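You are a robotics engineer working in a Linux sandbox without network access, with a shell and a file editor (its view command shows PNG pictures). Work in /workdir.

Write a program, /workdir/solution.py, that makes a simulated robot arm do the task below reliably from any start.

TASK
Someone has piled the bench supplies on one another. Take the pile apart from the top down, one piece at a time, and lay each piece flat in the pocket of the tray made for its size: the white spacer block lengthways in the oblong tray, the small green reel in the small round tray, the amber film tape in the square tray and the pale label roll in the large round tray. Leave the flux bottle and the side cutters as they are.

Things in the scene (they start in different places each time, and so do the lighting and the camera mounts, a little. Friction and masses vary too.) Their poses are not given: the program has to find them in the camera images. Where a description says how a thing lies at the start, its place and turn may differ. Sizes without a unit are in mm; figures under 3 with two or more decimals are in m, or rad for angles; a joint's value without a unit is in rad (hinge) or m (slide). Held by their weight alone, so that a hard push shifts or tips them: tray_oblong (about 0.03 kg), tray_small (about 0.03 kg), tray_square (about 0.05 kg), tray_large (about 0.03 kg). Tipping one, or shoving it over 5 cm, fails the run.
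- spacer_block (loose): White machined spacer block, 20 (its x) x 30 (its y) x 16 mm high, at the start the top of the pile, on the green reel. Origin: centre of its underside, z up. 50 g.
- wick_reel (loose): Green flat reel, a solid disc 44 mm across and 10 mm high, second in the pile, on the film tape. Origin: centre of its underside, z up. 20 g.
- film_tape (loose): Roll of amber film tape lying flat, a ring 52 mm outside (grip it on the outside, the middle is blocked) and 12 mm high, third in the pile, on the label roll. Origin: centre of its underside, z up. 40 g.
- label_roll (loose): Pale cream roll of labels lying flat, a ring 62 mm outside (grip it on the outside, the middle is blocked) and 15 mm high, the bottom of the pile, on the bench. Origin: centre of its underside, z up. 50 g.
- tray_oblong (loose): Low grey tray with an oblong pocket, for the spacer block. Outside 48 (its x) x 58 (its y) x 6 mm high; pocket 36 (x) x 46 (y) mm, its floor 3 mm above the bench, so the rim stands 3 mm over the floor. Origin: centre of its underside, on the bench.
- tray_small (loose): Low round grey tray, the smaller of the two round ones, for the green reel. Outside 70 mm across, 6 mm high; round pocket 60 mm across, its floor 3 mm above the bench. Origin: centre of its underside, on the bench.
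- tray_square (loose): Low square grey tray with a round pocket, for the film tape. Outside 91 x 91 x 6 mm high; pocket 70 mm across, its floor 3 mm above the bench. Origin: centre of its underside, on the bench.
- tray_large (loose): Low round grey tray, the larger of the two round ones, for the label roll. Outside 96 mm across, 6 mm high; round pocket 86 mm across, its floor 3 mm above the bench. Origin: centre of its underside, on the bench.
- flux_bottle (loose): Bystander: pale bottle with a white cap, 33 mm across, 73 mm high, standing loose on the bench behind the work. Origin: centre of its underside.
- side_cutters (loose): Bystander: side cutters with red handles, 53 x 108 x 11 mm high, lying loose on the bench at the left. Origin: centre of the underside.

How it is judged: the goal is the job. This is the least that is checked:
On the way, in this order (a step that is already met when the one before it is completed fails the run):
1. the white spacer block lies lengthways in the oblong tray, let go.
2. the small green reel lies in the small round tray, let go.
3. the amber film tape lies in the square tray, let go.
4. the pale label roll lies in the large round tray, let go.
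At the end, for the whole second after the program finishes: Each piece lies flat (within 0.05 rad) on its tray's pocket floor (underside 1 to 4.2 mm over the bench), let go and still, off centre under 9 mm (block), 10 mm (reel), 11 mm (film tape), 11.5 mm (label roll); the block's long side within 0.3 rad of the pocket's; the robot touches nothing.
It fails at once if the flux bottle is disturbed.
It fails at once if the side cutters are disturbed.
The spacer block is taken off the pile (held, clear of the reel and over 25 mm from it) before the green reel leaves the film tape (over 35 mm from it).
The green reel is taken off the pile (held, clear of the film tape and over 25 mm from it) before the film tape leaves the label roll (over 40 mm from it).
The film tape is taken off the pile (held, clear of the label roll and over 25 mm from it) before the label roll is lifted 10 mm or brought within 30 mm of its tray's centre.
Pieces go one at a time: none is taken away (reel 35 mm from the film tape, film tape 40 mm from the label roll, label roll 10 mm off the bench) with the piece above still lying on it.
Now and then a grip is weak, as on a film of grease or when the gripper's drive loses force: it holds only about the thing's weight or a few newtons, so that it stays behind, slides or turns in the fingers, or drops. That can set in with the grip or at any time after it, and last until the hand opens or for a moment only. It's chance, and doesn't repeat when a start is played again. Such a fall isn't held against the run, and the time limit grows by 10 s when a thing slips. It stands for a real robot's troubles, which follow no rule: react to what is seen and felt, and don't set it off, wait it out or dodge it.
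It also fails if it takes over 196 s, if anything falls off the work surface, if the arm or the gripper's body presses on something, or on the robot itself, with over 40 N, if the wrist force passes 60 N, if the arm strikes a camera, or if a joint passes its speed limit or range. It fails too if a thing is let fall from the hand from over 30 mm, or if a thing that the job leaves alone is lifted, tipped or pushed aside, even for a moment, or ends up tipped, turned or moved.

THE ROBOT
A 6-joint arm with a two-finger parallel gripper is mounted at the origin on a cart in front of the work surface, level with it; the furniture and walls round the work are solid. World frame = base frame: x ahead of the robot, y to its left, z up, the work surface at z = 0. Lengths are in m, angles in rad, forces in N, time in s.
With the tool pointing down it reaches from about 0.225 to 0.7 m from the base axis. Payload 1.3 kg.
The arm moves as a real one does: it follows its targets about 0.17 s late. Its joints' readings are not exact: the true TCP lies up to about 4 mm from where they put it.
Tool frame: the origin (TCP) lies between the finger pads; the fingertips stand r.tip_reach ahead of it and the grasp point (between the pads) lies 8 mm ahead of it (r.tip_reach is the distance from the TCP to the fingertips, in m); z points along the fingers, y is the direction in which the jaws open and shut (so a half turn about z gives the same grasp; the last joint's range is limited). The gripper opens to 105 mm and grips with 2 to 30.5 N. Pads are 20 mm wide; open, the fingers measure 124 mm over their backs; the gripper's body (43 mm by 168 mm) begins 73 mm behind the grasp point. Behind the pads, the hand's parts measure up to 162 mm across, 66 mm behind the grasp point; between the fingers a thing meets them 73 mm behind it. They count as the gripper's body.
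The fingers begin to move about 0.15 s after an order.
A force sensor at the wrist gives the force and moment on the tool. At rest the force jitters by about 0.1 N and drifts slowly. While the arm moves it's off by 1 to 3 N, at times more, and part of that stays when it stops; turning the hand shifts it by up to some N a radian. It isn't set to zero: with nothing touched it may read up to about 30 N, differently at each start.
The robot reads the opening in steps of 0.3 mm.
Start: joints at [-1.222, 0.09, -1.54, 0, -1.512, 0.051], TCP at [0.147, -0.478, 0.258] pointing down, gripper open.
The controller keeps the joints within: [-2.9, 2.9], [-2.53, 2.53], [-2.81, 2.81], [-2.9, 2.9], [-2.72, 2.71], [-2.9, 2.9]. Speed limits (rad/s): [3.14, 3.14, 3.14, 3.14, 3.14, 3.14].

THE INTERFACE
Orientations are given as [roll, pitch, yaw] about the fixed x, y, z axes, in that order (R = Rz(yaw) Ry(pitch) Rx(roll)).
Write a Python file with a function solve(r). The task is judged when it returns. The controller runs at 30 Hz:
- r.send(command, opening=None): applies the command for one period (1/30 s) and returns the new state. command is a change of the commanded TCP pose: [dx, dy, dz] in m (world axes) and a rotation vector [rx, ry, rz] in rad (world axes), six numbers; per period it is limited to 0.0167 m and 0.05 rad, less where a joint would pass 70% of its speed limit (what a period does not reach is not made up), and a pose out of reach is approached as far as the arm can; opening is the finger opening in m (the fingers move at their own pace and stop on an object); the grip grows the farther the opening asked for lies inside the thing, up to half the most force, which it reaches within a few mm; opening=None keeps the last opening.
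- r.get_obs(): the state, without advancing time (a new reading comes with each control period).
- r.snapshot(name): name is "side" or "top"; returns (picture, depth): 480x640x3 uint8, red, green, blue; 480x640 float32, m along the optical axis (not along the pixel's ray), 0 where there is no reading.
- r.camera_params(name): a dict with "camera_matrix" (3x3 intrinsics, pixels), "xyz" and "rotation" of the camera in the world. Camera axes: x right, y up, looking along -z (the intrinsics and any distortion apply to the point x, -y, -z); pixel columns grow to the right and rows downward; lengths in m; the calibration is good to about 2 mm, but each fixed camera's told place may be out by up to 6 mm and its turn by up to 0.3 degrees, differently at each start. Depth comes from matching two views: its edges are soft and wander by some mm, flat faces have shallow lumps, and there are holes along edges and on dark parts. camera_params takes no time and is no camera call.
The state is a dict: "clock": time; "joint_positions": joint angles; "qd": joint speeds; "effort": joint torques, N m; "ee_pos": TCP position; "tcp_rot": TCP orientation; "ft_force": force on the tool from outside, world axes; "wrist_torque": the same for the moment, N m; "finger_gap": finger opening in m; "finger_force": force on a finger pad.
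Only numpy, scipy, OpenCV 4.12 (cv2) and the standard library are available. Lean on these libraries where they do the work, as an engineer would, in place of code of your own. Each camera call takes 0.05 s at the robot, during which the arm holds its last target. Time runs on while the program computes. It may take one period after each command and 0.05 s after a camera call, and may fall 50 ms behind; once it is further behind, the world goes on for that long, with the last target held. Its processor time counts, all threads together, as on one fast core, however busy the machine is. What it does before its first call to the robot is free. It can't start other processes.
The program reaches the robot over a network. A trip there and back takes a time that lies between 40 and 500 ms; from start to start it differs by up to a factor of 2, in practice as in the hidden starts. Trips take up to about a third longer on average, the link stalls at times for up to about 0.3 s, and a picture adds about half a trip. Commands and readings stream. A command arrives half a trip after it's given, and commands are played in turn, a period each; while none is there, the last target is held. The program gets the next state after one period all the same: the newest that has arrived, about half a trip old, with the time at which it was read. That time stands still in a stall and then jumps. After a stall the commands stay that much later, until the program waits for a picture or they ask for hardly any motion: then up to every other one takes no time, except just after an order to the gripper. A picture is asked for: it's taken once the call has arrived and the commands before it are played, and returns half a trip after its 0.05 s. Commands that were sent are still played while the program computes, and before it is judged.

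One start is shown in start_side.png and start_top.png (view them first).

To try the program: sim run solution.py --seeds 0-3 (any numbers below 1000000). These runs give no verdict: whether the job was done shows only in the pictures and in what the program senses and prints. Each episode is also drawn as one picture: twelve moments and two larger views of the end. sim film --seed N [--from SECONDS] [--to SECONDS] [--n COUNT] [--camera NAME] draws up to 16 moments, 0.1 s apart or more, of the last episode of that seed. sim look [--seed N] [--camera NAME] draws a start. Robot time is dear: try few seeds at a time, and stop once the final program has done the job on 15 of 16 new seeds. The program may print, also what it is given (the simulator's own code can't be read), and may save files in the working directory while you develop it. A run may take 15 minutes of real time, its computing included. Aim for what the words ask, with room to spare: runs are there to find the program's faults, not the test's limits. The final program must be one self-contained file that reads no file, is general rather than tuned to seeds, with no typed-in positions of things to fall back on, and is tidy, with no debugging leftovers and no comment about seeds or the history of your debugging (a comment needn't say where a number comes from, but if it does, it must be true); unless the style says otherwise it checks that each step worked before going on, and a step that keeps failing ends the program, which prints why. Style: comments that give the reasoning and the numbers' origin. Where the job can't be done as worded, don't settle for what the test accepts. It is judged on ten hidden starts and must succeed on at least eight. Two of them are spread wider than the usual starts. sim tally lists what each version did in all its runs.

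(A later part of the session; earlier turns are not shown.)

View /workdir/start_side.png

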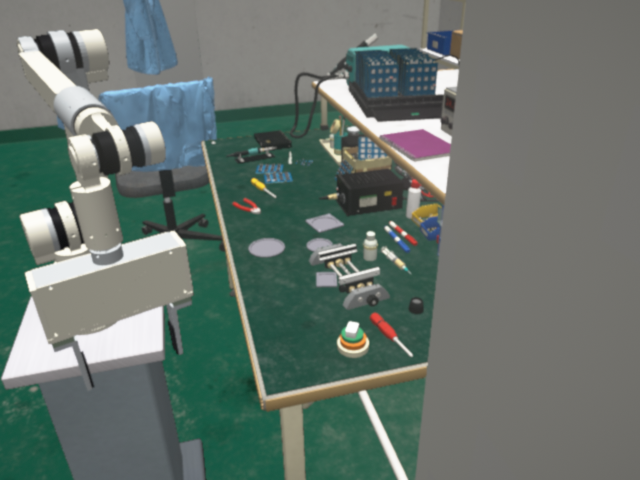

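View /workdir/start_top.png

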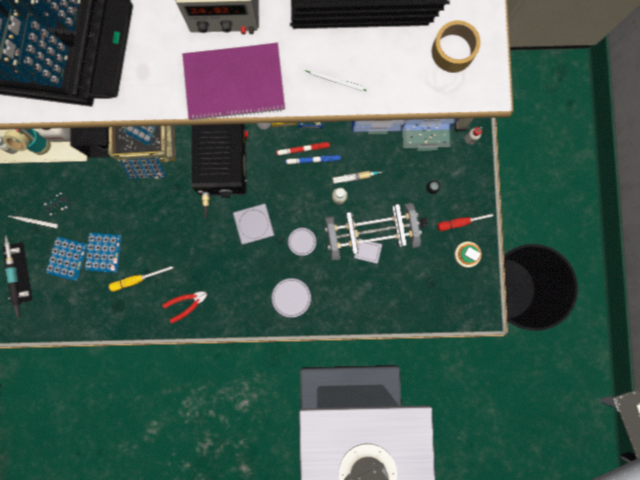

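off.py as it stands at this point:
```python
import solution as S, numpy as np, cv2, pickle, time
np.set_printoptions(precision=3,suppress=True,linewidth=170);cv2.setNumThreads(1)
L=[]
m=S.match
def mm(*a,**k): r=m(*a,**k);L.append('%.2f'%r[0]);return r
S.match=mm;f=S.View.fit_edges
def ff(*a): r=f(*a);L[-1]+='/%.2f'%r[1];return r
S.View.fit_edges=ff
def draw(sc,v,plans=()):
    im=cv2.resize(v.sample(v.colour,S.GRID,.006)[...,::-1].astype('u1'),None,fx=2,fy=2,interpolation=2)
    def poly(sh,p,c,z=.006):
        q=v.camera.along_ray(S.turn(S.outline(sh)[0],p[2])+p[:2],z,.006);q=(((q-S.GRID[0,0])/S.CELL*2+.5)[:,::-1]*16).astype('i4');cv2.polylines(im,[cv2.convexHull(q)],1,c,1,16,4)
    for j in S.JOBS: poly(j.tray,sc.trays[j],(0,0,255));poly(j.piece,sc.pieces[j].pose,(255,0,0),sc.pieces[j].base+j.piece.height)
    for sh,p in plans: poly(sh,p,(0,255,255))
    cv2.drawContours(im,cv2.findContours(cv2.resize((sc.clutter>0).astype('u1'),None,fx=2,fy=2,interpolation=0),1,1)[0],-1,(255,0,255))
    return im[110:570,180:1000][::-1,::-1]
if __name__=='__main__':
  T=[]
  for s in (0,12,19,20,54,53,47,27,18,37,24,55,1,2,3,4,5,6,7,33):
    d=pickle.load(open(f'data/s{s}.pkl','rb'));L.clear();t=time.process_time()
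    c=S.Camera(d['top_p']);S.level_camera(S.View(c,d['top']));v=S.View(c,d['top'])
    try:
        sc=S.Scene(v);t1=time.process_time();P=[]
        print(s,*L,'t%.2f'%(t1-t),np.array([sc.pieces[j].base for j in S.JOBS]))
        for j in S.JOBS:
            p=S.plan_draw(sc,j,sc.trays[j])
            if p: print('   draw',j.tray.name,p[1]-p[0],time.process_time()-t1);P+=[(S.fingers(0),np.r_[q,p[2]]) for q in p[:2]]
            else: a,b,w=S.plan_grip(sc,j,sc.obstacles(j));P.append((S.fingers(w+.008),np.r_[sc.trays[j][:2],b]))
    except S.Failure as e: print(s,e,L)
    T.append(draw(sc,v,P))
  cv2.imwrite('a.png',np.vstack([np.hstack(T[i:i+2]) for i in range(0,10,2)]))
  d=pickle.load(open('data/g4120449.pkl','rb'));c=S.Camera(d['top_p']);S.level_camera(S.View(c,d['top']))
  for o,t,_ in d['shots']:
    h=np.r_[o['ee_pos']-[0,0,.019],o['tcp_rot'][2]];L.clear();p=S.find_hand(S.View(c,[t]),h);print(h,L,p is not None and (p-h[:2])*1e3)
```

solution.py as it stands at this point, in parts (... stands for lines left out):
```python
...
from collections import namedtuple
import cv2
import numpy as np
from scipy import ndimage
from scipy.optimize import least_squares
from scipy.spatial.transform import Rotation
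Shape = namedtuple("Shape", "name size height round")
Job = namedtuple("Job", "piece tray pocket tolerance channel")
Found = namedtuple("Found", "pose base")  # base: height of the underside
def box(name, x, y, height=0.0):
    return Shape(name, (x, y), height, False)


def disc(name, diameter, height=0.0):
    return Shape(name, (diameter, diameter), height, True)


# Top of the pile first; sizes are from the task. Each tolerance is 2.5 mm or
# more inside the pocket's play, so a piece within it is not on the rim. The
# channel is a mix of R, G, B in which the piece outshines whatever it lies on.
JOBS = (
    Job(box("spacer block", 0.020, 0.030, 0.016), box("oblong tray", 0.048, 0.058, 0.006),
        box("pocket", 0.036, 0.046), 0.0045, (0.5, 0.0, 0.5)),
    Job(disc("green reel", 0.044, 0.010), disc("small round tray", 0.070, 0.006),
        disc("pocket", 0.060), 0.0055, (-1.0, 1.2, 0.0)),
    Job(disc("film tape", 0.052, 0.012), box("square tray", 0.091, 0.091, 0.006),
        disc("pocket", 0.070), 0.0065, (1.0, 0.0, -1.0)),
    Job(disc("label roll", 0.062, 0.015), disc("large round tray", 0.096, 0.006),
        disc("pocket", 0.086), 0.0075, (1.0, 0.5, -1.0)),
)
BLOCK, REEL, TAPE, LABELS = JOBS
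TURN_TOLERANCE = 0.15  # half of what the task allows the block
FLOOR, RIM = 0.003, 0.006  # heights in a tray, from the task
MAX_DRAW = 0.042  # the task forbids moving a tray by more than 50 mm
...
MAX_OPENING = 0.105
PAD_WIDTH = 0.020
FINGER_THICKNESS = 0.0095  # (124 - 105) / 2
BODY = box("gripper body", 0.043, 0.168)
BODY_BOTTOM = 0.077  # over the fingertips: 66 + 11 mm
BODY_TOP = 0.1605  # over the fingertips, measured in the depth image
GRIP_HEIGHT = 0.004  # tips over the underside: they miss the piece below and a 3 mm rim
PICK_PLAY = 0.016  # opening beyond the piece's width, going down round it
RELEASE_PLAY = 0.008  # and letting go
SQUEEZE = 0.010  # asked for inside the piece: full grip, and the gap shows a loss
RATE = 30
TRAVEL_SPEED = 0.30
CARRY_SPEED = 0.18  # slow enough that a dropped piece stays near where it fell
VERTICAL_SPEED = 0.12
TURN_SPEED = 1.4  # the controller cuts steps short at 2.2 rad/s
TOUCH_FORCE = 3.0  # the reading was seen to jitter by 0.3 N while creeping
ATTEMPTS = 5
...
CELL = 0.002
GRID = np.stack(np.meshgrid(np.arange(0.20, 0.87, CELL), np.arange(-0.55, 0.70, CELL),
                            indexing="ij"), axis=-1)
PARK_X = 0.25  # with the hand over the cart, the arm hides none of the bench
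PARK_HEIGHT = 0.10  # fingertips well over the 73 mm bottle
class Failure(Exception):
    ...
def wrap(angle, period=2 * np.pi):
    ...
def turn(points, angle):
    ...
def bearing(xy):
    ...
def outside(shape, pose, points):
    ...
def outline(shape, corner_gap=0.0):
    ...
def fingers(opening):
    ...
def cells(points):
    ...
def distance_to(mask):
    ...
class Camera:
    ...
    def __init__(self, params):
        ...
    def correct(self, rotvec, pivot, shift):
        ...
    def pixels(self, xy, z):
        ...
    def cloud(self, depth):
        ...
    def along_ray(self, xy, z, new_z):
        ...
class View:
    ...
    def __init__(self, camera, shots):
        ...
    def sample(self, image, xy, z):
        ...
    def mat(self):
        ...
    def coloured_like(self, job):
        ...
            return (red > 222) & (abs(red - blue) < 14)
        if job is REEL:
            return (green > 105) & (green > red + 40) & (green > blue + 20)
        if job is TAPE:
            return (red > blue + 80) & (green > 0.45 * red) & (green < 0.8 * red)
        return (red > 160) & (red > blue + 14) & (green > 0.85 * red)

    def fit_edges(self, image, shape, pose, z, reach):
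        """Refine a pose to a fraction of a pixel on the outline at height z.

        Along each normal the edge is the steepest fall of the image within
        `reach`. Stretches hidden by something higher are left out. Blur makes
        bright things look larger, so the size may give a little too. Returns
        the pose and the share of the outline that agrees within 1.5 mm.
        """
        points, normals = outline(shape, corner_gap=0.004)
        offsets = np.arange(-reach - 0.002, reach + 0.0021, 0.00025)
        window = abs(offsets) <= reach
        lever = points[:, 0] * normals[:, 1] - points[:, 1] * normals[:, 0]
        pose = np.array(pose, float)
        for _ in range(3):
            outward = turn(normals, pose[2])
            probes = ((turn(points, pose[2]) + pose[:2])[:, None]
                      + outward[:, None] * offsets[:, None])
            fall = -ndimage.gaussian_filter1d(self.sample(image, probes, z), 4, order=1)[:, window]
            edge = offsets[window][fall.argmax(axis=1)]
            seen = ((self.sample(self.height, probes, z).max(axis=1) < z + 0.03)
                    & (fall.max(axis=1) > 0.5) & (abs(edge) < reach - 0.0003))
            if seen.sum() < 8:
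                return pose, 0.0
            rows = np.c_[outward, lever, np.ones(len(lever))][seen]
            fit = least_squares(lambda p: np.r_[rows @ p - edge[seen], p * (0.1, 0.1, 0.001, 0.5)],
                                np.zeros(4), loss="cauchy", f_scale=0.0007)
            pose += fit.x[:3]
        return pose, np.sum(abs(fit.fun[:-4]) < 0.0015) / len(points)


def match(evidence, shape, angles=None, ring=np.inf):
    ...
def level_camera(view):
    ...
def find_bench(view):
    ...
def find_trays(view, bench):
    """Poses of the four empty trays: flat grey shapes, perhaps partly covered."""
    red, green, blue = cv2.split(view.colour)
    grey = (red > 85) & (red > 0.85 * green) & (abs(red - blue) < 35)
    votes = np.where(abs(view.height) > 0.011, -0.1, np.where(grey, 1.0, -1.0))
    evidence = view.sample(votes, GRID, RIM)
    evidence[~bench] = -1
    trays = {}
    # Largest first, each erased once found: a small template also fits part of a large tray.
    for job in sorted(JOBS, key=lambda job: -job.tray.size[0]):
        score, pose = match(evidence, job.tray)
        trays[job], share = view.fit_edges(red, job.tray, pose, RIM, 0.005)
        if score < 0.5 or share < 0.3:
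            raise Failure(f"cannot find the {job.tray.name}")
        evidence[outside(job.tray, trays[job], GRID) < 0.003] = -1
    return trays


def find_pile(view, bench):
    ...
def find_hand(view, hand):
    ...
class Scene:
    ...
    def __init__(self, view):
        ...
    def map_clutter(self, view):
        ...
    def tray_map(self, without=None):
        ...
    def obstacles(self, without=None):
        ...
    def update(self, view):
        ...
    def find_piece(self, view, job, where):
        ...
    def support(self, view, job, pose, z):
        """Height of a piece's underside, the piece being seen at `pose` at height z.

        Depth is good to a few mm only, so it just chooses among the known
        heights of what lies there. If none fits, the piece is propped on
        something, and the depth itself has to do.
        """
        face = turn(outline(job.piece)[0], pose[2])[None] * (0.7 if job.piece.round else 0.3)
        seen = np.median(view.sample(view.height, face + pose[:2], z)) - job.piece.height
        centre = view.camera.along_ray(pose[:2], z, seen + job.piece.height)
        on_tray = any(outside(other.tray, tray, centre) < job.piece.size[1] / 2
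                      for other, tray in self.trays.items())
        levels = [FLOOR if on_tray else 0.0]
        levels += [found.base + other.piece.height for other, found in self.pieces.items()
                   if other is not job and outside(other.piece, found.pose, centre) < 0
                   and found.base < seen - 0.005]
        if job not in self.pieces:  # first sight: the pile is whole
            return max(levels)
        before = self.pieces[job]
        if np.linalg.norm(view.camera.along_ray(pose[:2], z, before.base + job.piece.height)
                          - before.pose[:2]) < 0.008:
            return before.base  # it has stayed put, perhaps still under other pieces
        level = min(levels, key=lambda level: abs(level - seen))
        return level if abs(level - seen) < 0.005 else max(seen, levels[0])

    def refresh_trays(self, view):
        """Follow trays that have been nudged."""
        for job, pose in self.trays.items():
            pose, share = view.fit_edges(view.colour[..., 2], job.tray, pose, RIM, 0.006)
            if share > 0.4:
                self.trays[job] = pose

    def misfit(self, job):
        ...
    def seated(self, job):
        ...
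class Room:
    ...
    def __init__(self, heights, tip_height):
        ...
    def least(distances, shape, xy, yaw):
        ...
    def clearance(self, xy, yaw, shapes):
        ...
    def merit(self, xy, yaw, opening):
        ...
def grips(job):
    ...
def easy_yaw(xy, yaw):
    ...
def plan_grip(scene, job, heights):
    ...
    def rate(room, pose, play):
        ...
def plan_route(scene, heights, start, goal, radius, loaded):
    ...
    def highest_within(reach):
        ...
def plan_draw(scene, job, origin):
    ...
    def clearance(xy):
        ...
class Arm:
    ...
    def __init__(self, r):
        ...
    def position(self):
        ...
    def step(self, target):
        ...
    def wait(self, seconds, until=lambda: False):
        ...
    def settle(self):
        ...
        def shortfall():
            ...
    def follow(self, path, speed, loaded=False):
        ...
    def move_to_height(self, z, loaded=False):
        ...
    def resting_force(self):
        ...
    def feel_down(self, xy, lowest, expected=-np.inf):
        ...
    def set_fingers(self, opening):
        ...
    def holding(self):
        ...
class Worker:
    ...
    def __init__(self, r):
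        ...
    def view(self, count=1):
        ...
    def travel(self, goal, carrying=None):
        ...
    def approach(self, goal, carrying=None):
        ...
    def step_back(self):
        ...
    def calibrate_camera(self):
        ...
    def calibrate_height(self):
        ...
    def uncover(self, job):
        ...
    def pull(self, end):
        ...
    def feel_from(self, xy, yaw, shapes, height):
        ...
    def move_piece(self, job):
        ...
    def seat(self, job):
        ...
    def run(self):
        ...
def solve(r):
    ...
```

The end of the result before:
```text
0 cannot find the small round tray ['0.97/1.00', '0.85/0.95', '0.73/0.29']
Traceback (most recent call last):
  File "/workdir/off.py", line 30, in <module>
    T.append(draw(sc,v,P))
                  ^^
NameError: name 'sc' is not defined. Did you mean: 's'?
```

```bash
cd /workdir; python3 - <<'E'
s=open('/workdir/solution.py').read()
s=s.replace("def fit_edges(self, image, shape, pose, z, reach):","def fit_edges(self, image, shape, pose, z, reach, headroom=0.03):")
s=s.replace("max(axis=1) < z + 0.03)","max(axis=1) < z + headroom)")
s=s.replace("""`reach`. Stretches hidden by something higher are left out. Blur makes
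        bright things look larger, so the size may give a little too. Returns
        the pose and the share of the outline that agrees within 1.5 mm.""","""`reach`. Stretches next to something more than `headroom` higher are left
        out. Blur makes bright things look larger, so the size may give a little.
        Returns the pose and the share of the outline that agrees within 1.5 mm.""")
s=s.replace("pose, RIM, 0.005)\n        if score < 0.5 or share < 0.3","pose, RIM, 0.004, headroom=0.006)\n        if score < 0.5 or share < 0.2").replace("pose, RIM, 0.006)\n","pose, RIM, 0.005)\n")
open('/workdir/solution.py','w').write(s)
E
python3 off.py
```

```text
Traceback (most recent call last):
  File "/workdir/off.py", line 23, in <module>
    sc=S.Scene(v);t1=time.process_time();P=[]
  File "/workdir/solution.py", line 328, in __init__
    self.trays = find_trays(view, self.bench)
                 ~~~~~~~~~~^^^^^^^^^^^^^^^^^^
  File "/workdir/solution.py", line 291, in find_trays
    trays[job], share = view.fit_edges(red, job.tray, pose, RIM, 0.004, headroom=0.006)
                        ~~~~~~~~~~~~~~^^^^^^^^^^^^^^^^^^^^^^^^^^^^^^^^^^^^^^^^^^^^^^^^^
TypeError: ff() got an unexpected keyword argument 'headroom'
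```

```bash
cd /workdir; sed -i 's/def ff(\*a): r=f(\*a)/def ff(*a,**k): r=f(*a,**k)/' off.py; python3 off.py
```

```text
0 0.97/1.00 0.85/0.53 0.73/0.25 0.56/0.25 0.71/1.00 0.52/0.94 0.59/1.00 0.91/1.00 t0.85 [0.037 0.027 0.015 0.   ]
   draw oblong tray [-0.023  0.012] 0.08090972900000004
12 0.97/1.00 0.85/0.69 0.94/1.00 0.70/0.56 0.64/1.00 0.59/0.96 0.47/1.00 0.79/1.00 t0.88 [0.037 0.027 0.015 0.   ]
   draw oblong tray [-0.03  -0.001] 0.07636053600000015
19 0.97/1.00 0.64/0.31 0.93/1.00 0.92/1.00 0.72/1.00 0.53/1.00 0.46/1.00 0.78/1.00 t0.87 [0.037 0.027 0.015 0.   ]
   draw square tray [-0.028 -0.005] 0.26414808999999995
20 0.75/0.58 0.83/0.38 0.89/1.00 0.91/1.00 0.75/1.00 0.47/0.96 0.49/1.00 0.82/1.00 t0.88 [0.037 0.027 0.015 0.   ]
   draw large round tray [-0.015 -0.011] 0.31198462800000026
54 0.96/1.00 0.87/0.45 0.93/1.00 0.73/0.67 0.70/0.98 0.52/0.85 0.46/1.00 0.75/1.00 t0.71 [0.027 0.027 0.015 0.   ]
53 0.96/1.00 0.85/0.48 0.94/1.00 0.81/0.89 0.68/1.00 0.58/1.00 0.51/1.00 0.84/1.00 t0.70 [0.037 0.027 0.015 0.   ]
   draw oblong tray [-0.008 -0.007] 0.048353741999999755
47 0.93/1.00 0.87/0.75 0.91/1.00 0.84/0.94 0.72/0.98 0.53/0.88 0.51/1.00 0.89/1.00 t0.86 [0.037 0.027 0.015 0.   ]
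27 0.94/1.00 0.86/0.62 0.91/1.00 0.91/1.00 0.73/1.00 0.52/0.96 0.52/1.00 0.90/1.00 t0.86 [0.037 0.027 0.015 0.   ]
18 0.95/1.00 0.88/0.52 0.92/1.00 0.80/0.92 0.85/1.00 0.47/1.00 0.48/1.00 0.88/1.00 t0.73 [0.037 0.027 0.015 0.   ]
37 0.81/0.75 0.87/0.81 0.92/1.00 0.86/1.00 0.70/1.00 0.49/0.81 0.47/1.00 0.84/1.00 t0.85 [0.037 0.027 0.015 0.   ]
   draw large round tray [-0.016  0.002] 0.30822543000000024
24 0.91/1.00 0.89/0.83 0.89/1.00 0.83/1.00 0.73/1.00 0.51/0.98 0.51/1.00 0.84/1.00 t0.84 [0.037 0.027 0.015 0.   ]
55 0.96/1.00 0.86/0.61 0.93/1.00 0.87/1.00 0.61/1.00 0.60/1.00 0.48/1.00 0.80/1.00 t0.73 [0.037 0.027 0.015 0.   ]
1 0.96/1.00 0.86/0.50 0.93/1.00 0.91/1.00 0.84/1.00 0.49/0.79 0.54/1.00 0.89/1.00 t0.90 [0.037 0.027 0.015 0.   ]
2 0.95/1.00 0.87/0.77 0.92/1.00 0.92/1.00 0.66/1.00 0.56/0.92 0.50/1.00 0.90/1.00 t0.86 [0.037 0.027 0.015 0.   ]
3 0.93/1.00 0.89/0.62 0.91/1.00 0.83/1.00 0.80/1.00 0.47/1.00 0.47/1.00 0.92/1.00 t0.89 [0.037 0.027 0.015 0.   ]
4 0.94/1.00 0.87/0.66 0.92/1.00 0.88/1.00 0.70/1.00 0.53/0.92 0.48/1.00 0.81/1.00 t0.92 [0.037 0.027 0.015 0.   ]
5 0.94/1.00 0.87/0.72 0.90/1.00 0.86/1.00 0.55/1.00 0.55/1.00 0.45/1.00 0.77/1.00 t0.73 [0.037 0.027 0.015 0.   ]
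6 0.96/1.00 0.86/0.59 0.94/1.00 0.89/1.00 0.70/1.00 0.52/1.00 0.43/1.00 0.75/1.00 t0.79 [0.037 0.027 0.015 0.   ]
7 0.96/1.00 0.86/0.73 0.93/1.00 0.90/1.00 0.62/1.00 0.68/1.00 0.47/1.00 0.78/1.00 t0.81 [0.037 0.027 0.015 0.   ]
33 0.97/1.00 0.84/0.53 0.94/1.00 0.94/1.00 0.59/1.00 0.64/1.00 0.48/1.00 0.85/1.00 t0.79 [0.037 0.027 0.015 0.   ]
[ 0.4   -0.201  0.092 -0.464] ['0.48/0.70'] [-3.147  8.835]
[ 0.4   -0.201  0.092  0.536] ['0.43/0.62'] [-3.76   8.568]
[ 0.381 -0.001  0.092  0.   ] ['0.49/0.42'] [-4.404  8.593]
[ 0.38  -0.001  0.092  1.569] ['0.54/0.58'] [-4.076  9.041]
[0.4   0.249 0.092 0.559] ['0.45/0.47'] [-4.733  8.454]
[0.55  0.2   0.092 0.35 ] ['0.44/0.50'] [-4.33   8.656]
[ 0.52  -0.1    0.093 -0.189] ['0.48/0.72'] [-3.676  9.197]
[ 0.381 -0.001  0.022 -0.   ] ['0.51/0.42'] [-4.801  8.757]
```

```bash
cd /workdir; python3 - <<'E'
s=open('/workdir/solution.py').read()
s=s.replace("""    # Largest first, each erased once found: a small template also fits part of a large tray.
    for job in sorted(JOBS, key=lambda job: -job.tray.size[0]):
""","""    # Surest first, each erased once found: a covered tray's template may fit
    # an open tray of about its size better than its own.
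    for job in sorted(JOBS, key=lambda job: -match(evidence, job.tray)[0]):
""")
s=s.replace("""        if job not in self.pieces:  # first sight: the pile is whole
            return max(levels)
        before = self.pieces[job]
        if np.linalg.norm(view.camera.along_ray(pose[:2], z, before.base + job.piece.height)
                          - before.pose[:2]) < 0.008:
            return before.base  # it has stayed put, perhaps still under other pieces
""","")
s=s.replace("""        face = turn(""","""        if job not in self.pieces:  # first sight: the pile is whole
            return sum(lower.piece.height for lower in JOBS[JOBS.index(job) + 1:])
        before = self.pieces[job]
        if np.linalg.norm(view.camera.along_ray(pose[:2], z, before.base + job.piece.height)
                          - before.pose[:2]) < 0.008:
            return before.base  # it has stayed put, perhaps still under other pieces
        face = turn(""")
open('/workdir/solution.py','w').write(s)
E
python3 off.py | head -10
```

View /workdir/a.png

```text
0 0.90 0.73 0.85 0.97 0.97/1.00 0.90/1.00 0.85/0.53 0.54/0.44 0.71/1.00 0.52/0.94 0.59/1.00 0.91/1.00 t0.88 [0.037 0.027 0.015 0.   ]
   draw small round tray [-0.035  0.017] 0.16211452500000023
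12 0.70 0.94 0.85 0.97 0.97/1.00 0.94/1.00 0.85/0.69 0.70/0.56 0.64/1.00 0.59/0.96 0.47/1.00 0.79/1.00 t0.88 [0.037 0.027 0.015 0.   ]
   draw oblong tray [-0.03  -0.001] 0.06714284900000012
19 0.92 0.93 0.83 0.97 0.97/1.00 0.93/1.00 0.92/1.00 0.64/0.31 0.72/1.00 0.53/1.00 0.46/1.00 0.78/1.00 t0.88 [0.037 0.027 0.015 0.   ]
   draw square tray [-0.028 -0.005] 0.23621186000000005
20 0.91 0.89 0.83 0.75 0.91/1.00 0.89/1.00 0.83/0.38 0.75/0.58 0.75/1.00 0.47/0.96 0.49/1.00 0.82/1.00 t0.98 [0.037 0.027 0.015 0.   ]
   draw large round tray [-0.015 -0.011] 0.31928078800000037
54 0.73 0.93 0.87 0.96 0.96/1.00 0.93/1.00 0.87/0.45 0.73/0.67 0.70/0.98 0.52/0.85 0.46/1.00 0.75/1.00 t1.01 [0.037 0.027 0.015 0.   ]
53 0.81 0.94 0.85 0.96 0.96/1.00 0.94/1.00 0.85/0.48 0.81/0.89 0.68/1.00 0.58/1.00 0.51/1.00 0.84/1.00 t1.00 [0.037 0.027 0.015 0.   ]
```

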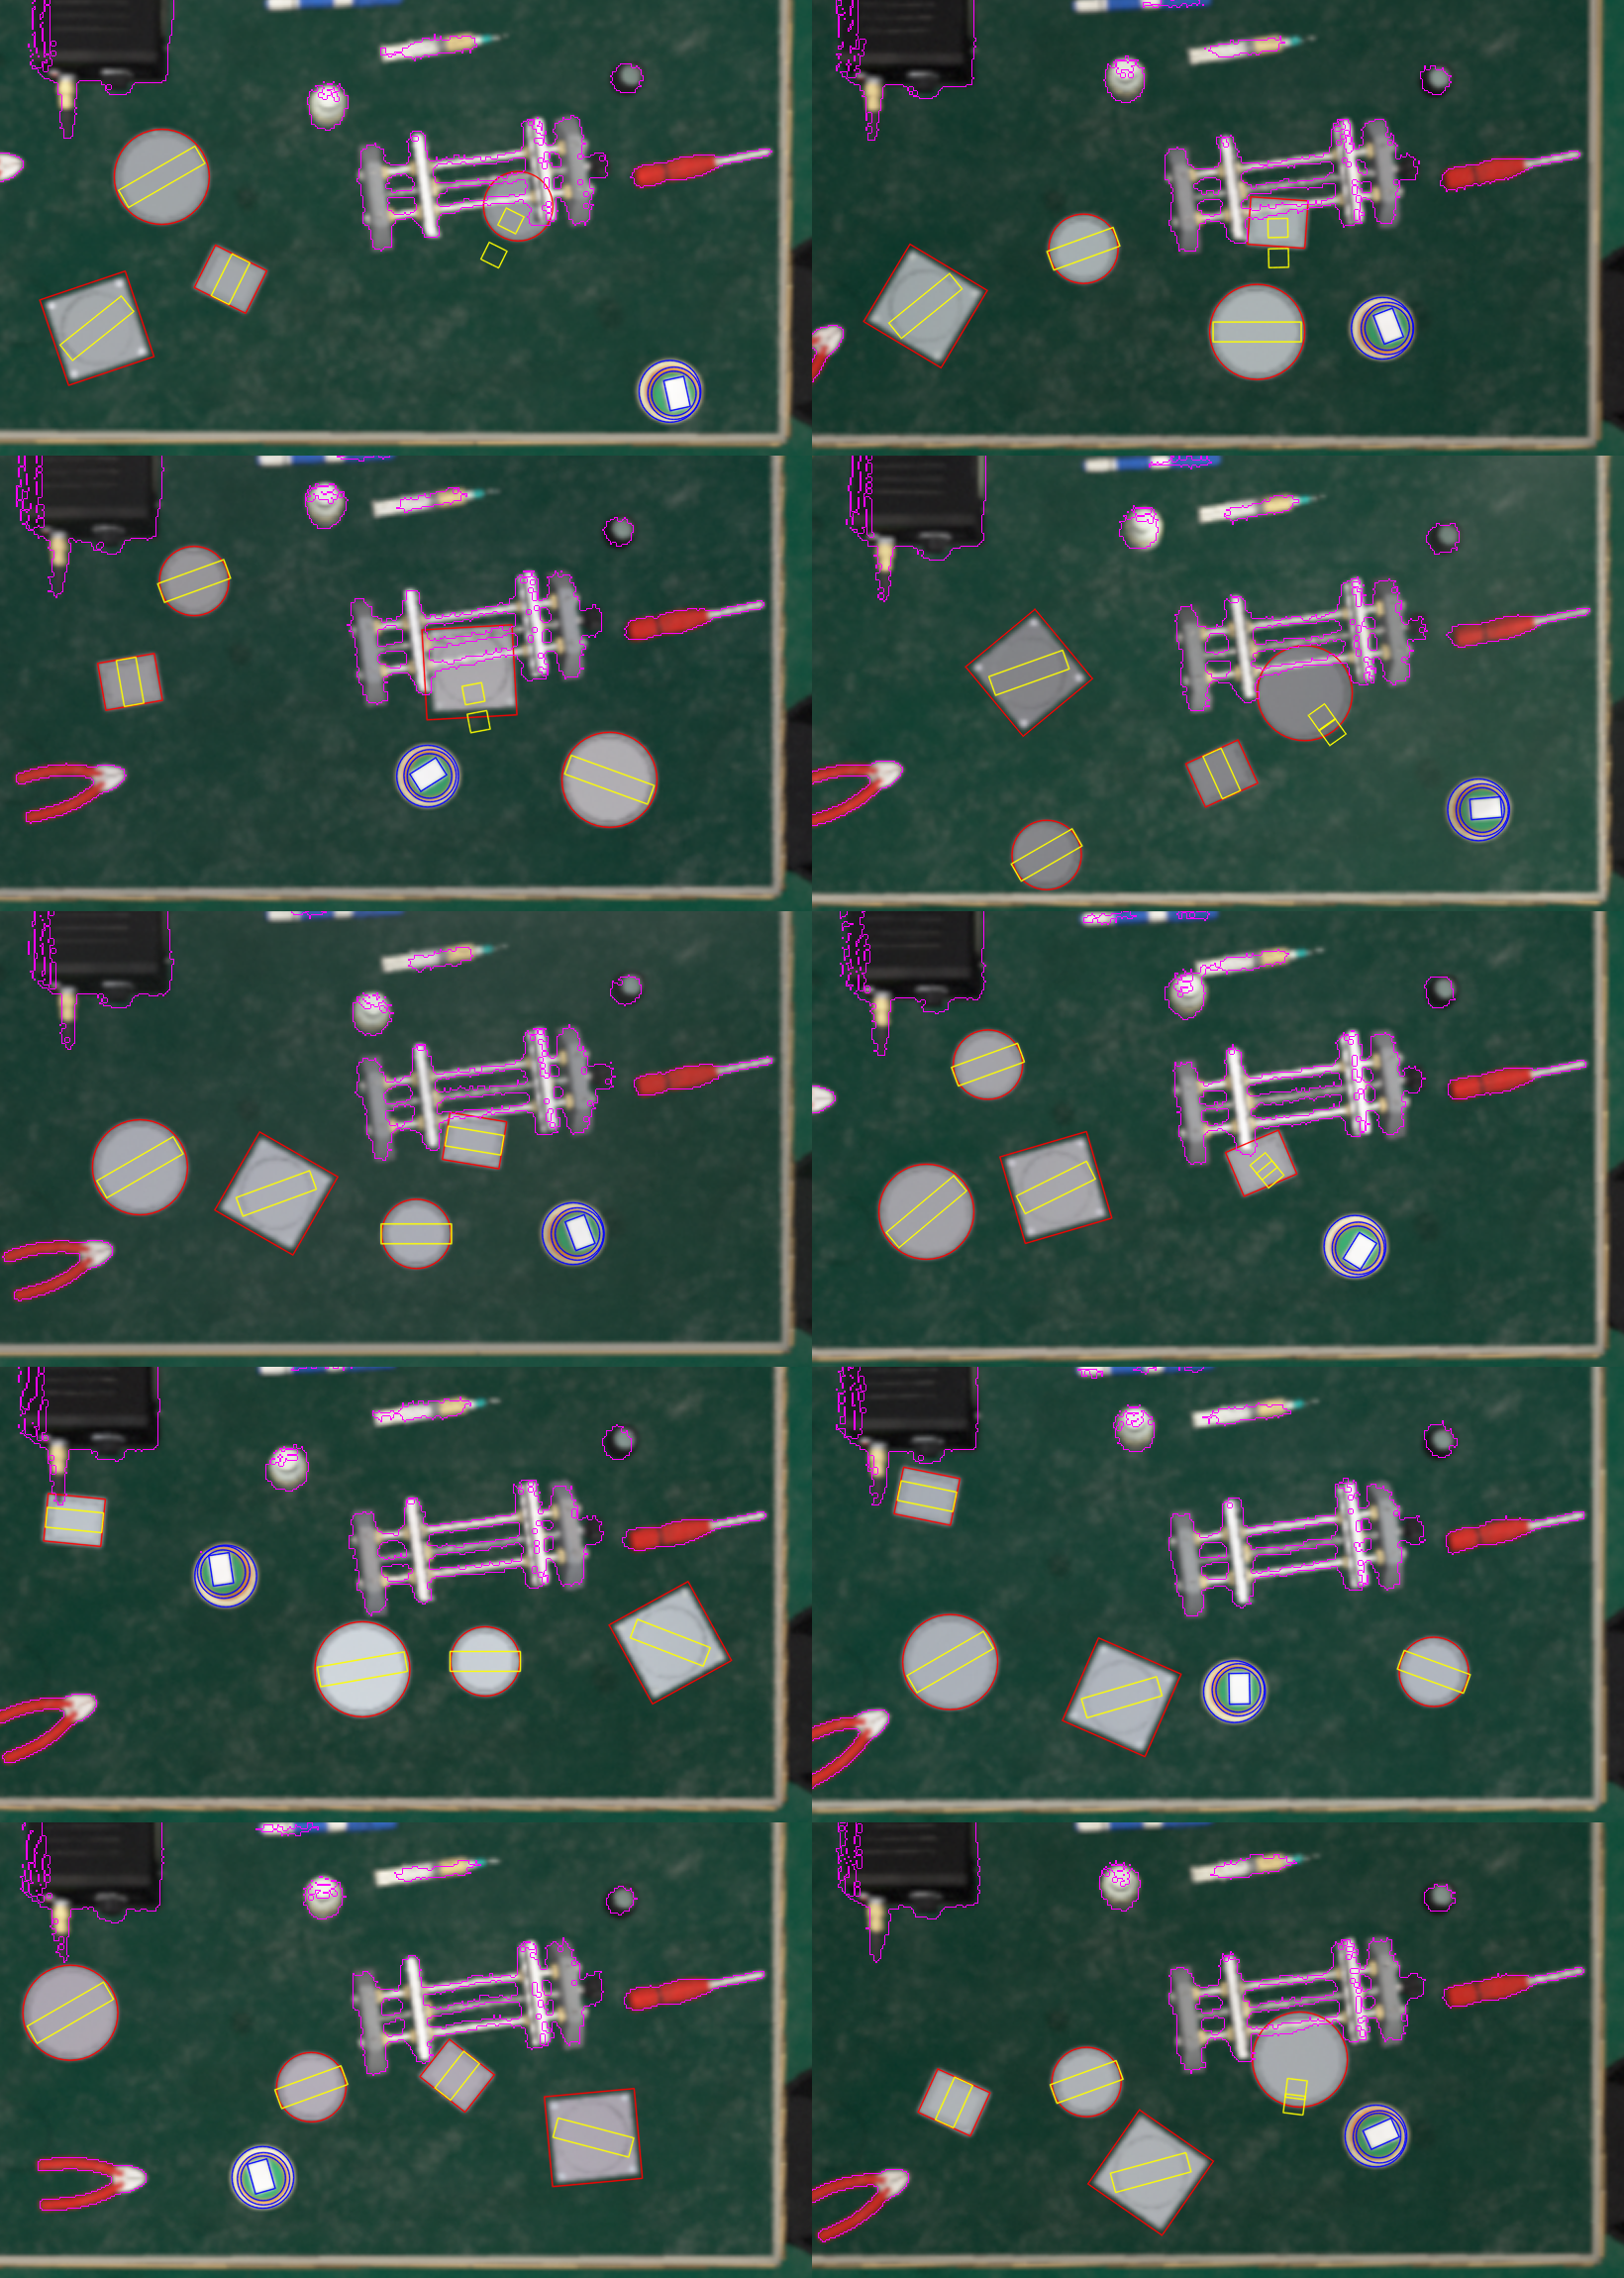

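```bash
cd /workdir; python3 - <<'E'
s=open('/workdir/solution.py').read()
s=s.replace('"square tray", 0.091, 0.091','"square tray", 0.082, 0.082')
s=s.replace("""# Top of the pile first; sizes are from the task. Each tolerance is 2.5 mm or
# more inside the pocket's play, so a piece within it is not on the rim. The
# channel is a mix of R, G, B in which the piece outshines whatever it lies on.
""","""# Top of the pile first. Sizes are from the task, except that the square tray's
# sides measure 82 mm in the pictures, not 91. Each tolerance is 2.5 mm or more
# inside the pocket's play, so a piece within it is not on the rim. The channel
# is a mix of R, G, B in which the piece outshines whatever it lies on.
""")
open('/workdir/solution.py','w').write(s)
E
python3 off.py | head -8
cat > wrap.txt <<'E'

import pickle
_solve=solve
class _P:
    def __init__(s,r): s.r=r;s.log=[];s.shots=[];s.tip_reach=r.tip_reach;s.get_obs=r.get_obs;s.camera_params=r.camera_params
    def send(s,c,o): st=s.r.send(c,o);s.log.append((c,o,st));return st
    def snapshot(s,n): x=s.r.snapshot(n);s.shots.append((len(s.log),x));return x
def _tr(cls,name,fmt):
    f=getattr(cls,name)
    def g(self,*a,**k):
        x=f(self,*a,**k);print('   ',fmt(self,a,x));return x
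    setattr(cls,name,g)
_tr(Arm,'feel_down',lambda s,a,x:'%.1f feel %s z=%.1f low=%.1f exy=%s gap=%.1f F=%.1f'%(s.state['clock'],x,s.position()[2]*1e3,a[1]*1e3,((s.position()[:2]-a[0])*1e3).round(1),s.state['finger_gap']*1e3,s.state['finger_force']))
_tr(Camera,'correct',lambda s,a,x:'cam %s %s'%((np.array(a[0])*1e3).round(1),(np.array(a[2])*1e3).round(1)))
_tr(Scene,'update',lambda s,a,x:' '.join('%s@%.0f'%((s.pieces[j].pose[:2]*1e3).round().astype(int),s.pieces[j].base*1e3) for j in JOBS if j in s.pieces)+' '+str([j.piece.name for j in x] or ''))
def solve(r):
    p=_P(r)
    try:_solve(p)
    finally:
        n='data/r%d.pkl'%int(r.camera_params('top')['xyz'][0]*1e7);print(n)
        pickle.dump(dict(log=p.log,shots=p.shots,top_p=r.camera_params('top')),open(n,'wb'))
E
cat solution.py wrap.txt > dev.py; time sim run dev.py --seeds 0-1
```

```text
0 0.90 0.73 0.89 0.97 0.97/1.00 0.90/1.00 0.89/1.00 0.54/0.44 0.71/1.00 0.52/0.94 0.59/1.00 0.91/1.00 t0.86 [0.037 0.027 0.015 0.   ]
   draw small round tray [-0.035  0.017] 0.1896943040000001
12 0.70 0.94 0.92 0.97 0.97/1.00 0.94/1.00 0.92/1.00 0.70/0.56 0.64/1.00 0.59/0.96 0.47/1.00 0.79/1.00 t0.99 [0.037 0.027 0.015 0.   ]
   draw oblong tray [-0.03  -0.001] 0.07409033199999993
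19 0.92 0.93 0.62 0.97 0.97/1.00 0.93/1.00 0.92/1.00 0.62/0.61 0.72/1.00 0.53/1.00 0.46/1.00 0.78/1.00 t1.04 [0.037 0.027 0.015 0.   ]
   draw square tray [-0.036 -0.001] 0.27851875400000026
20 0.91 0.89 0.95 0.75 0.95/0.97 0.91/1.00 0.89/1.00 0.75/0.58 0.75/1.00 0.47/0.96 0.49/1.00 0.82/1.00 t1.14 [0.037 0.027 0.015 0.   ]
   draw large round tray [-0.015 -0.011] 0.27061534200000015
seed 0: ran (117.14 s, 2.13 s of it while the program computed)
  peaks (forces smoothed over 0.04 s; joint_speed as a share of its limit): {'wrist_N': 13.88, 'joint_speed': 0.46}
  printed:
        cam [-0.6  0.5  0. ] [ 0.   0.  -5.6]
        [ 373 -222]@37 [ 373 -223]@27 [ 373 -226]@15 [ 374 -225]@0 
        cam [ 0.   0.  -0.4] [-3.  -3.1  0. ]
        [ 370 -225]@37 [ 370 -226]@27 [ 369 -229]@15 [ 371 -228]@0 
        17.4 feel True z=0.9 low=-7.0 exy=[-0.2  0. ] gap=0.5 F=2.9
        28.4 feel True z=3.0 low=0.0 exy=[0.1 0.2] gap=0.5 F=1.8
    small round tray: drawn 37 mm to free its pocket
        43.6 feel False z=41.4 low=41.0 exy=[-0.2  0.1] gap=35.9 F=0.0
        51.8 feel True z=5.8 low=4.0 exy=[-1.  -0.3] gap=19.8 F=17.0
        [479 213]@3 [ 370 -226]@27 [ 369 -229]@15 [ 371 -228]@0 
    spacer block: set down; 1.9 mm and 0.01 rad from its place
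        62.5 feel False z=31.4 low=31.0 exy=[-0.3 -0.1] gap=60.0 F=0.0
        69.7 feel True z=6.3 low=4.0 exy=[ 0.2 -0.1] gap=43.4 F=17.2
        [479 213]@3 [522 -65]@3 [ 371 -228]@15 [ 371 -228]@0 
    green reel: set down; 0.8 mm and 0.00 rad from its place
        80.5 feel False z=19.3 low=19.0 exy=[-0.2  0. ] gap=68.1 F=0.0
        89.3 feel True z=6.3 low=4.0 exy=[-0.2  0. ] gap=51.5 F=15.3
        [479 213]@3 [522 -65]@3 [434 343]@3 [ 371 -229]@0 
    film tape: set down; 0.4 mm and 0.00 rad from its place
        101.3 feel False z=4.5 low=4.0 exy=[-0.2  0.1] gap=78.0 F=0.0
        110.1 feel True z=6.4 low=4.0 exy=[-0.6 -0.4] gap=61.6 F=15.3
        [479 213]@3 [522 -65]@3 [434 343]@3 [586 280]@3 
    label roll: set down; 0.2 mm and 0.00 rad from its place
    Done: all four pieces lie in their trays.
    data/r4122687.pkl
seed 1: ran (93.53 s, 1.99 s of it while the program computed)
  peaks (forces smoothed over 0.04 s; joint_speed as a share of its limit): {'wrist_N': 10.93, 'joint_speed': 0.46}
  printed:
        cam [-3.5 -1.1  0. ] [0.  0.  0.9]
        [572 269]@37 [572 267]@27 [573 267]@15 [572 267]@0 
        cam [ 0.   0.  -5.7] [ 4.2 -9.7  0. ]
        [577 258]@37 [577 256]@27 [579 257]@15 [578 257]@0 
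        16.8 feel True z=0.9 low=-7.0 exy=[-0.2 -0.1] gap=0.5 F=2.8
        23.8 feel False z=41.3 low=41.0 exy=[-0.2 -0.1] gap=35.9 F=0.0
        30.7 feel True z=5.7 low=4.0 exy=[ 0.3 -0. ] gap=19.8 F=15.3
        [472 131]@3 [577 256]@27 [578 257]@15 [578 257]@0 
    spacer block: set down; 1.2 mm and 0.01 rad from its place
        41.4 feel False z=31.4 low=31.0 exy=[-0.1 -0.2] gap=60.0 F=0.0
        49.7 feel True z=6.3 low=4.0 exy=[-0.2 -0.1] gap=43.4 F=17.4
        [472 131]@3 [ 503 -263]@3 [578 256]@15 [577 257]@0 
    green reel: set down; 1.1 mm and 0.00 rad from its place
        61.1 feel False z=19.4 low=19.0 exy=[-0.2  0.1] gap=68.1 F=0.0
        67.3 feel True z=6.2 low=4.0 exy=[0.2 0.2] gap=51.5 F=15.3
        [472 131]@3 [ 503 -263]@3 [444 300]@3 [578 257]@0 
    film tape: set down; 0.9 mm and 0.00 rad from its place
        78.3 feel False z=4.4 low=4.0 exy=[-0.1 -0.2] gap=78.0 F=0.0
        87.2 feel True z=6.2 low=4.0 exy=[ 0.1 -0.2] gap=61.6 F=15.3
        [472 131]@3 [ 503 -263]@3 [444 300]@3 [ 419 -173]@3 
    label roll: set down; 0.4 mm and 0.00 rad from its place
    Done: all four pieces lie in their trays.
    data/r4120449.pkl
seed 0 drawn, picture: /workdir/pics/film_24_0.png
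seed 1 drawn, picture: /workdir/pics/film_24_1.png
2 run

real	2m20.107s
user	0m0.036s
sys	0m0.016s
```

View /workdir/pics/film_24_0.png

```bash
cd /workdir; cat > lg.py <<'E'
import pickle,sys,numpy as np
d=pickle.load(open(f'data/r{sys.argv[1]}.pkl','rb'));a,b,k=map(float,sys.argv[2:5])
for c,o,s in [x for x in d['log'] if a<x[2]['clock']<b][::int(k)]: print('%.2f'%s['clock'],(np.array(c[:3])*1e3).round(1),round(o*1e3),(s['ee_pos']*1e3).round(1),s['ft_force'].round(1),round(s['finger_gap']*1e3,1),round(s['finger_force'],1))
E
python3 lg.py 4122687 48.5 53.5 4; for s in 19 24 27; do sim run dev.py --seeds $s | grep -v 'feel False\|cam'; done
```

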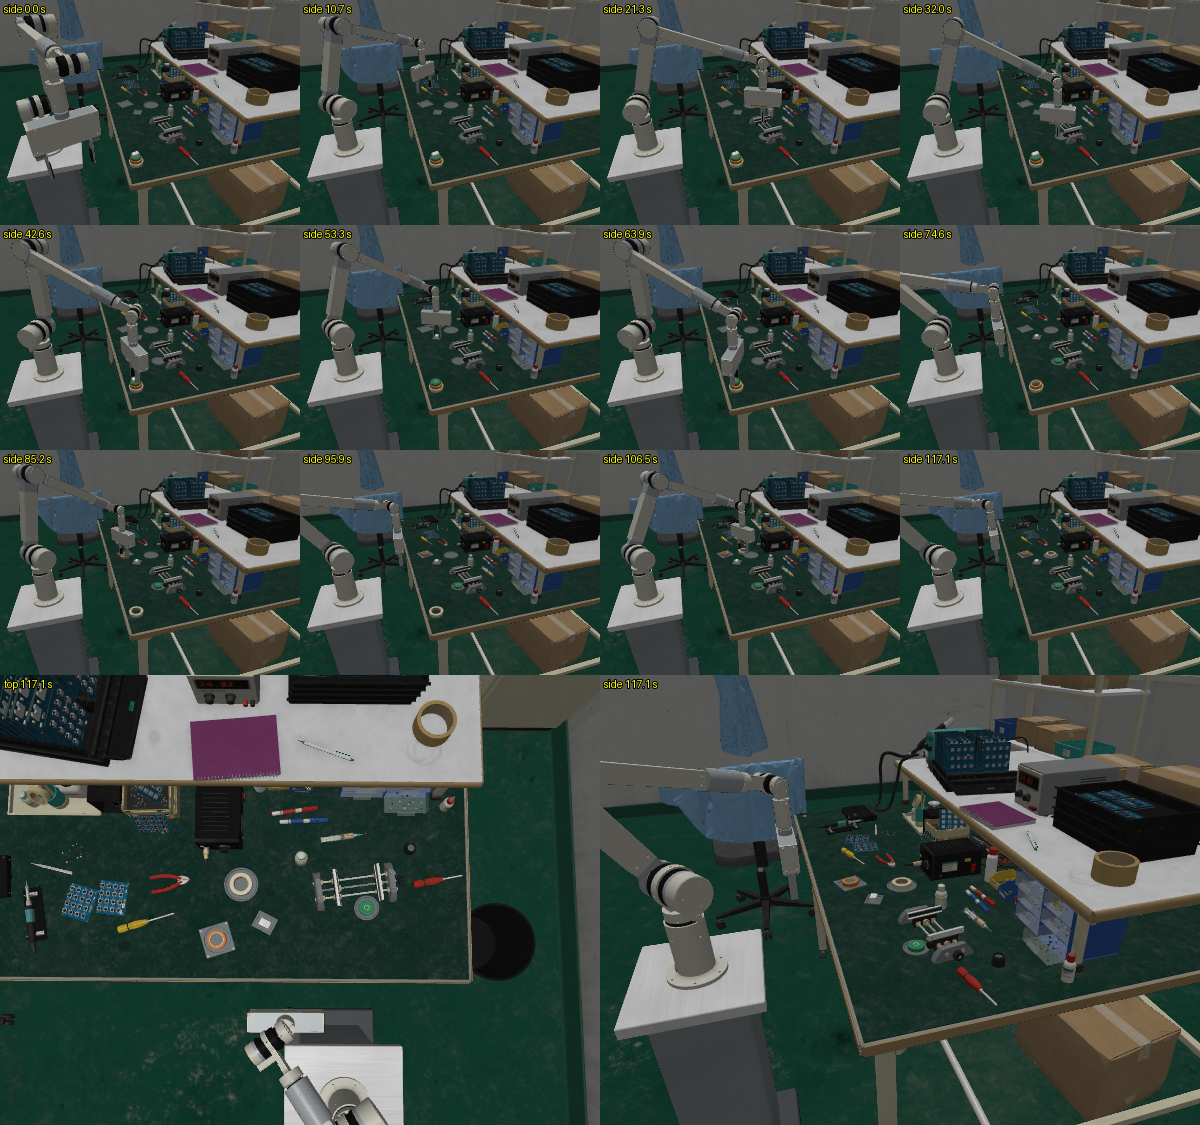

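```text
48.52 [ 0.   0.  -0.6] 10 [483.7 213.   47.6] [ 0.5  1.8 -9.5] 19.8 15.2
48.66 [0. 0. 0.] 10 [483.8 213.   47.2] [ 0.4  1.2 -9.3] 19.8 15.2
48.78 [0. 0. 0.] 10 [484.1 213.2  45.4] [  0.    2.1 -10.1] 19.8 15.2
48.91 [0. 0. 0.] 10 [484.8 213.5  43. ] [ 0.7  1.3 -9.8] 19.8 15.2
49.05 [0. 0. 0.] 10 [485.1 213.7  41.9] [ 0.7  1.5 -9.7] 19.8 15.2
49.18 [0. 0. 0.] 10 [485.3 213.8  41.7] [ 0.3  2.1 -9.7] 19.8 15.2
49.32 [-0.3 -0.3 -0.3] 10 [484.7 213.5  41.1] [ 0.5  2.2 -9. ] 19.8 15.2
49.46 [ 0.   0.  -0.3] 10 [484.3 213.4  40.7] [ 0.6  1.7 -9.6] 19.8 15.2
49.58 [ 0.   0.  -0.3] 10 [484.2 213.3  40.6] [ 0.2  2.  -9.2] 19.8 15.2
49.72 [ 0.   0.  -0.3] 10 [483.4 212.9  39.5] [ 0.6  1.5 -9. ] 19.8 15.2
49.85 [ 0.   0.  -0.3] 10 [482.9 212.7  38.5] [ 0.5  1.9 -9.7] 19.8 15.2
49.98 [ 0.   0.  -0.3] 10 [483.1 212.7  38. ] [ 0.5  1.9 -9.7] 19.8 15.2
50.11 [ 0.   0.  -0.3] 10 [483.  212.7  36.7] [ 0.7  2.  -9.6] 19.8 15.2
50.26 [ 0.   0.  -0.3] 10 [482.9 212.6  35.3] [ 0.5  2.  -9.6] 19.8 15.2
50.38 [ 0.   0.  -0.3] 10 [482.9 212.6  34.2] [ 0.8  1.7 -9.7] 19.8 15.2
50.51 [ 0.   0.  -0.2] 10 [482.9 212.7  33.2] [ 0.2  2.  -9.8] 19.8 15.2
50.62 [ 0.   0.  -0.1] 10 [482.9 212.7  32.2] [ 0.2  2.1 -9.5] 19.8 15.2
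50.73 [ 0.   0.  -0.1] 10 [482.9 212.6  31.2] [ 0.4  2.1 -9.2] 19.8 15.2
50.92 [ 0.   0.  -0.3] 10 [482.9 212.6  29.6] [ 0.1  1.6 -9.6] 19.8 15.2
51.05 [ 0.   0.  -0.3] 10 [482.9 212.6  29. ] [ 0.4  2.  -9.4] 19.8 15.2
51.17 [ 0.  0. -0.] 10 [482.9 212.7  28.7] [ 0.3  1.9 -9.8] 19.8 15.2
51.31 [ 0.   0.  -0.1] 10 [482.9 212.6  28. ] [ 0.5  1.6 -9.2] 19.8 15.2
51.45 [ 0.   0.  -0.3] 10 [482.9 212.6  26.9] [ 0.6  2.1 -9.7] 19.8 15.2
51.58 [ 0.   0.  -0.2] 10 [482.8 212.6  26.1] [ 0.8  2.1 -9.7] 19.8 15.2
51.72 [ 0.  0. -0.] 10 [483.  212.7  25.8] [-0.2  1.5 -6.8] 19.8 16.2
51.83 [0. 0. 0.] 10 [483.3 212.8  25.6] [-1.2  1.1 -3.7] 19.8 17.5
51.99 [0. 0. 0.] 10 [483.7 213.   25.7] [-1.7  0.6  0.4] 19.8 17.6
52.12 [0. 0. 0.] 28 [483.8 213.1  25.6] [-2.1  0.7  0.4] 19.8 17.6
52.25 [0. 0. 0.] 28 [483.8 213.1  25.7] [-2.   0.7  0.6] 19.8 17.6
52.39 [0. 0. 0.] 28 [483.9 213.1  25.6] [ 0.   0.2 -1.5] 20.1 3.7
52.52 [0. 0. 0.] 28 [484.3 213.1  25.8] [ 2.4  0.9 -1.4] 27.3 3.8
52.65 [0. 0. 0.] 28 [484.3 213.1  25.8] [ 2.4  1.  -1.3] 27.9 3.8
52.79 [0.  0.  0.4] 28 [484.3 213.1  25.8] [ 2.4  0.9 -1.4] 27.9 3.8
52.92 [0.  0.  2.6] 28 [484.3 213.1  25.8] [ 2.3  0.6 -1.4] 27.9 3.8
53.05 [0.  0.  3.9] 28 [484.3 213.1  25.8] [ 2.3  0.7 -1.3] 27.9 3.8
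53.17 [0.  0.  3.9] 28 [484.4 213.1  25.8] [ 2.4  0.7 -1.3] 27.9 3.8
53.32 [0.  0.  3.9] 28 [481.4 211.7  26.3] [-0.5  1.8 -9.6] 27.9 0.0
53.45 [0.  0.  3.9] 28 [479.5 210.8  36.2] [-0.7  1.4 -7.9] 27.9 0.0
seed 19: ran (98.62 s, 2.53 s of it while the program computed)
  peaks (forces smoothed over 0.04 s; joint_speed as a share of its limit): {'wrist_N': 11.81, 'joint_speed': 0.46}
  printed:
        [445  20]@37 [444  17]@27 [445  16]@15 [445  18]@0 
        [442  10]@37 [441   8]@27 [442   7]@15 [442   8]@0 
        15.9 feel True z=0.9 low=-7.0 exy=[-0.2 -0. ] gap=0.5 F=2.7
        22.4 feel True z=3.0 low=0.0 exy=[ 0.3 -0. ] gap=0.5 F=2.2
    square tray: drawn 31 mm to free its pocket
        43.3 feel True z=5.9 low=4.0 exy=[-0.7 -0.3] gap=19.8 F=17.0
        [533 305]@3 [441   8]@27 [442   7]@15 [442   8]@0 
    spacer block: set down; 1.8 mm and 0.04 rad from its place
        60.2 feel True z=6.4 low=4.0 exy=[0.1 0.3] gap=43.4 F=16.1
        [533 305]@3 [639 238]@3 [442   8]@15 [442   9]@0 
    green reel: set down; 1.0 mm and 0.00 rad from its place
        76.3 feel True z=6.4 low=4.0 exy=[0.2 0.1] gap=51.5 F=15.3
        [533 305]@3 [639 238]@3 [518 -40]@3 [442   8]@0 
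    film tape: set down; 1.0 mm and 0.00 rad from its place
        92.7 feel True z=6.4 low=4.0 exy=[-0.3 -0. ] gap=61.6 F=15.3
        [533 305]@3 [639 238]@3 [518 -41]@3 [ 436 -175]@3 
    label roll: set down; 0.7 mm and 0.00 rad from its place
    Done: all four pieces lie in their trays.
    data/r3936776.pkl
seed 19 drawn, picture: /workdir/pics/film_25_19.png
1 run
seed 24: ran (90.16 s, 1.99 s of it while the program computed)
  peaks (forces smoothed over 0.04 s; joint_speed as a share of its limit): {'wrist_N': 9.83, 'joint_speed': 0.44}
  printed:
        [525 290]@37 [525 293]@27 [526 295]@15 [527 294]@0 
        [530 281]@37 [530 283]@27 [531 285]@15 [532 285]@0 
        16.1 feel True z=0.8 low=-7.0 exy=[-0.4  0.2] gap=0.5 F=1.9
        31.6 feel True z=5.9 low=4.0 exy=[-0.5  0.1] gap=19.8 F=16.7
        [ 386 -277]@3 [530 284]@27 [531 285]@15 [532 285]@0 
    spacer block: set down; 1.6 mm and 0.01 rad from its place
        49.9 feel True z=6.3 low=4.0 exy=[-0.2 -0. ] gap=43.4 F=17.8
        [ 385 -277]@3 [ 475 -136]@3 [532 285]@15 [532 284]@0 
    green reel: set down; 0.8 mm and 0.00 rad from its place
        66.9 feel True z=6.3 low=4.0 exy=[-0.1 -0.1] gap=51.5 F=15.3
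        [ 386 -277]@3 [ 475 -136]@3 [484 131]@3 [532 285]@0 
    film tape: set down; 0.3 mm and 0.00 rad from its place
        83.3 feel True z=13.1 low=4.0 exy=[0.3 0. ] gap=61.1 F=15.3
        [ 386 -277]@3 [ 475 -136]@3 [484 131]@3 [663 175]@3 
    label roll: set down; 0.9 mm and 0.00 rad from its place
    Done: all four pieces lie in their trays.
    data/r4118852.pkl
seed 24 drawn, picture: /workdir/pics/film_26_24.png
1 run
seed 27: ran (94.52 s, 2.03 s of it while the program computed)
  peaks (forces smoothed over 0.04 s; joint_speed as a share of its limit): {'wrist_N': 13.15, 'joint_speed': 0.44}
  printed:
        [443  20]@37 [442  20]@27 [442  20]@15 [441  23]@0 
        [439  19]@37 [438  19]@27 [439  18]@15 [437  21]@0 
        17.4 feel True z=0.9 low=-7.0 exy=[-0.2 -0.1] gap=0.5 F=1.9
        33.3 feel True z=5.9 low=4.0 exy=[0.3 0.2] gap=30.0 F=15.2
        [633 326]@3 [438  19]@27 [439  18]@15 [437  21]@0 
    spacer block: set down; 0.8 mm and 0.03 rad from its place
        49.9 feel True z=6.4 low=4.0 exy=[-0.5  0. ] gap=43.1 F=15.7
        [633 326]@3 [ 453 -183]@3 [439  20]@15 [437  22]@0 
    green reel: set down; 0.8 mm and 0.00 rad from its place
        66.3 feel True z=6.3 low=4.0 exy=[-0.3  0. ] gap=51.5 F=15.3
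        [633 326]@3 [ 453 -183]@3 [430 132]@3 [437  21]@0 
    film tape: set down; 0.4 mm and 0.00 rad from its place
        83.8 feel True z=6.4 low=4.0 exy=[-0.9 -0.5] gap=61.6 F=15.3
        [633 326]@3 [ 453 -183]@3 [430 132]@3 [437  21]@0 ['label roll']
        [633 326]@3 [ 453 -183]@3 [430 132]@3 [437  21]@0 ['label roll']
    Stopped: lost sight of the label roll.
    data/r3989685.pkl
seed 27 drawn, picture: /workdir/pics/film_27_27.png
1 run
```

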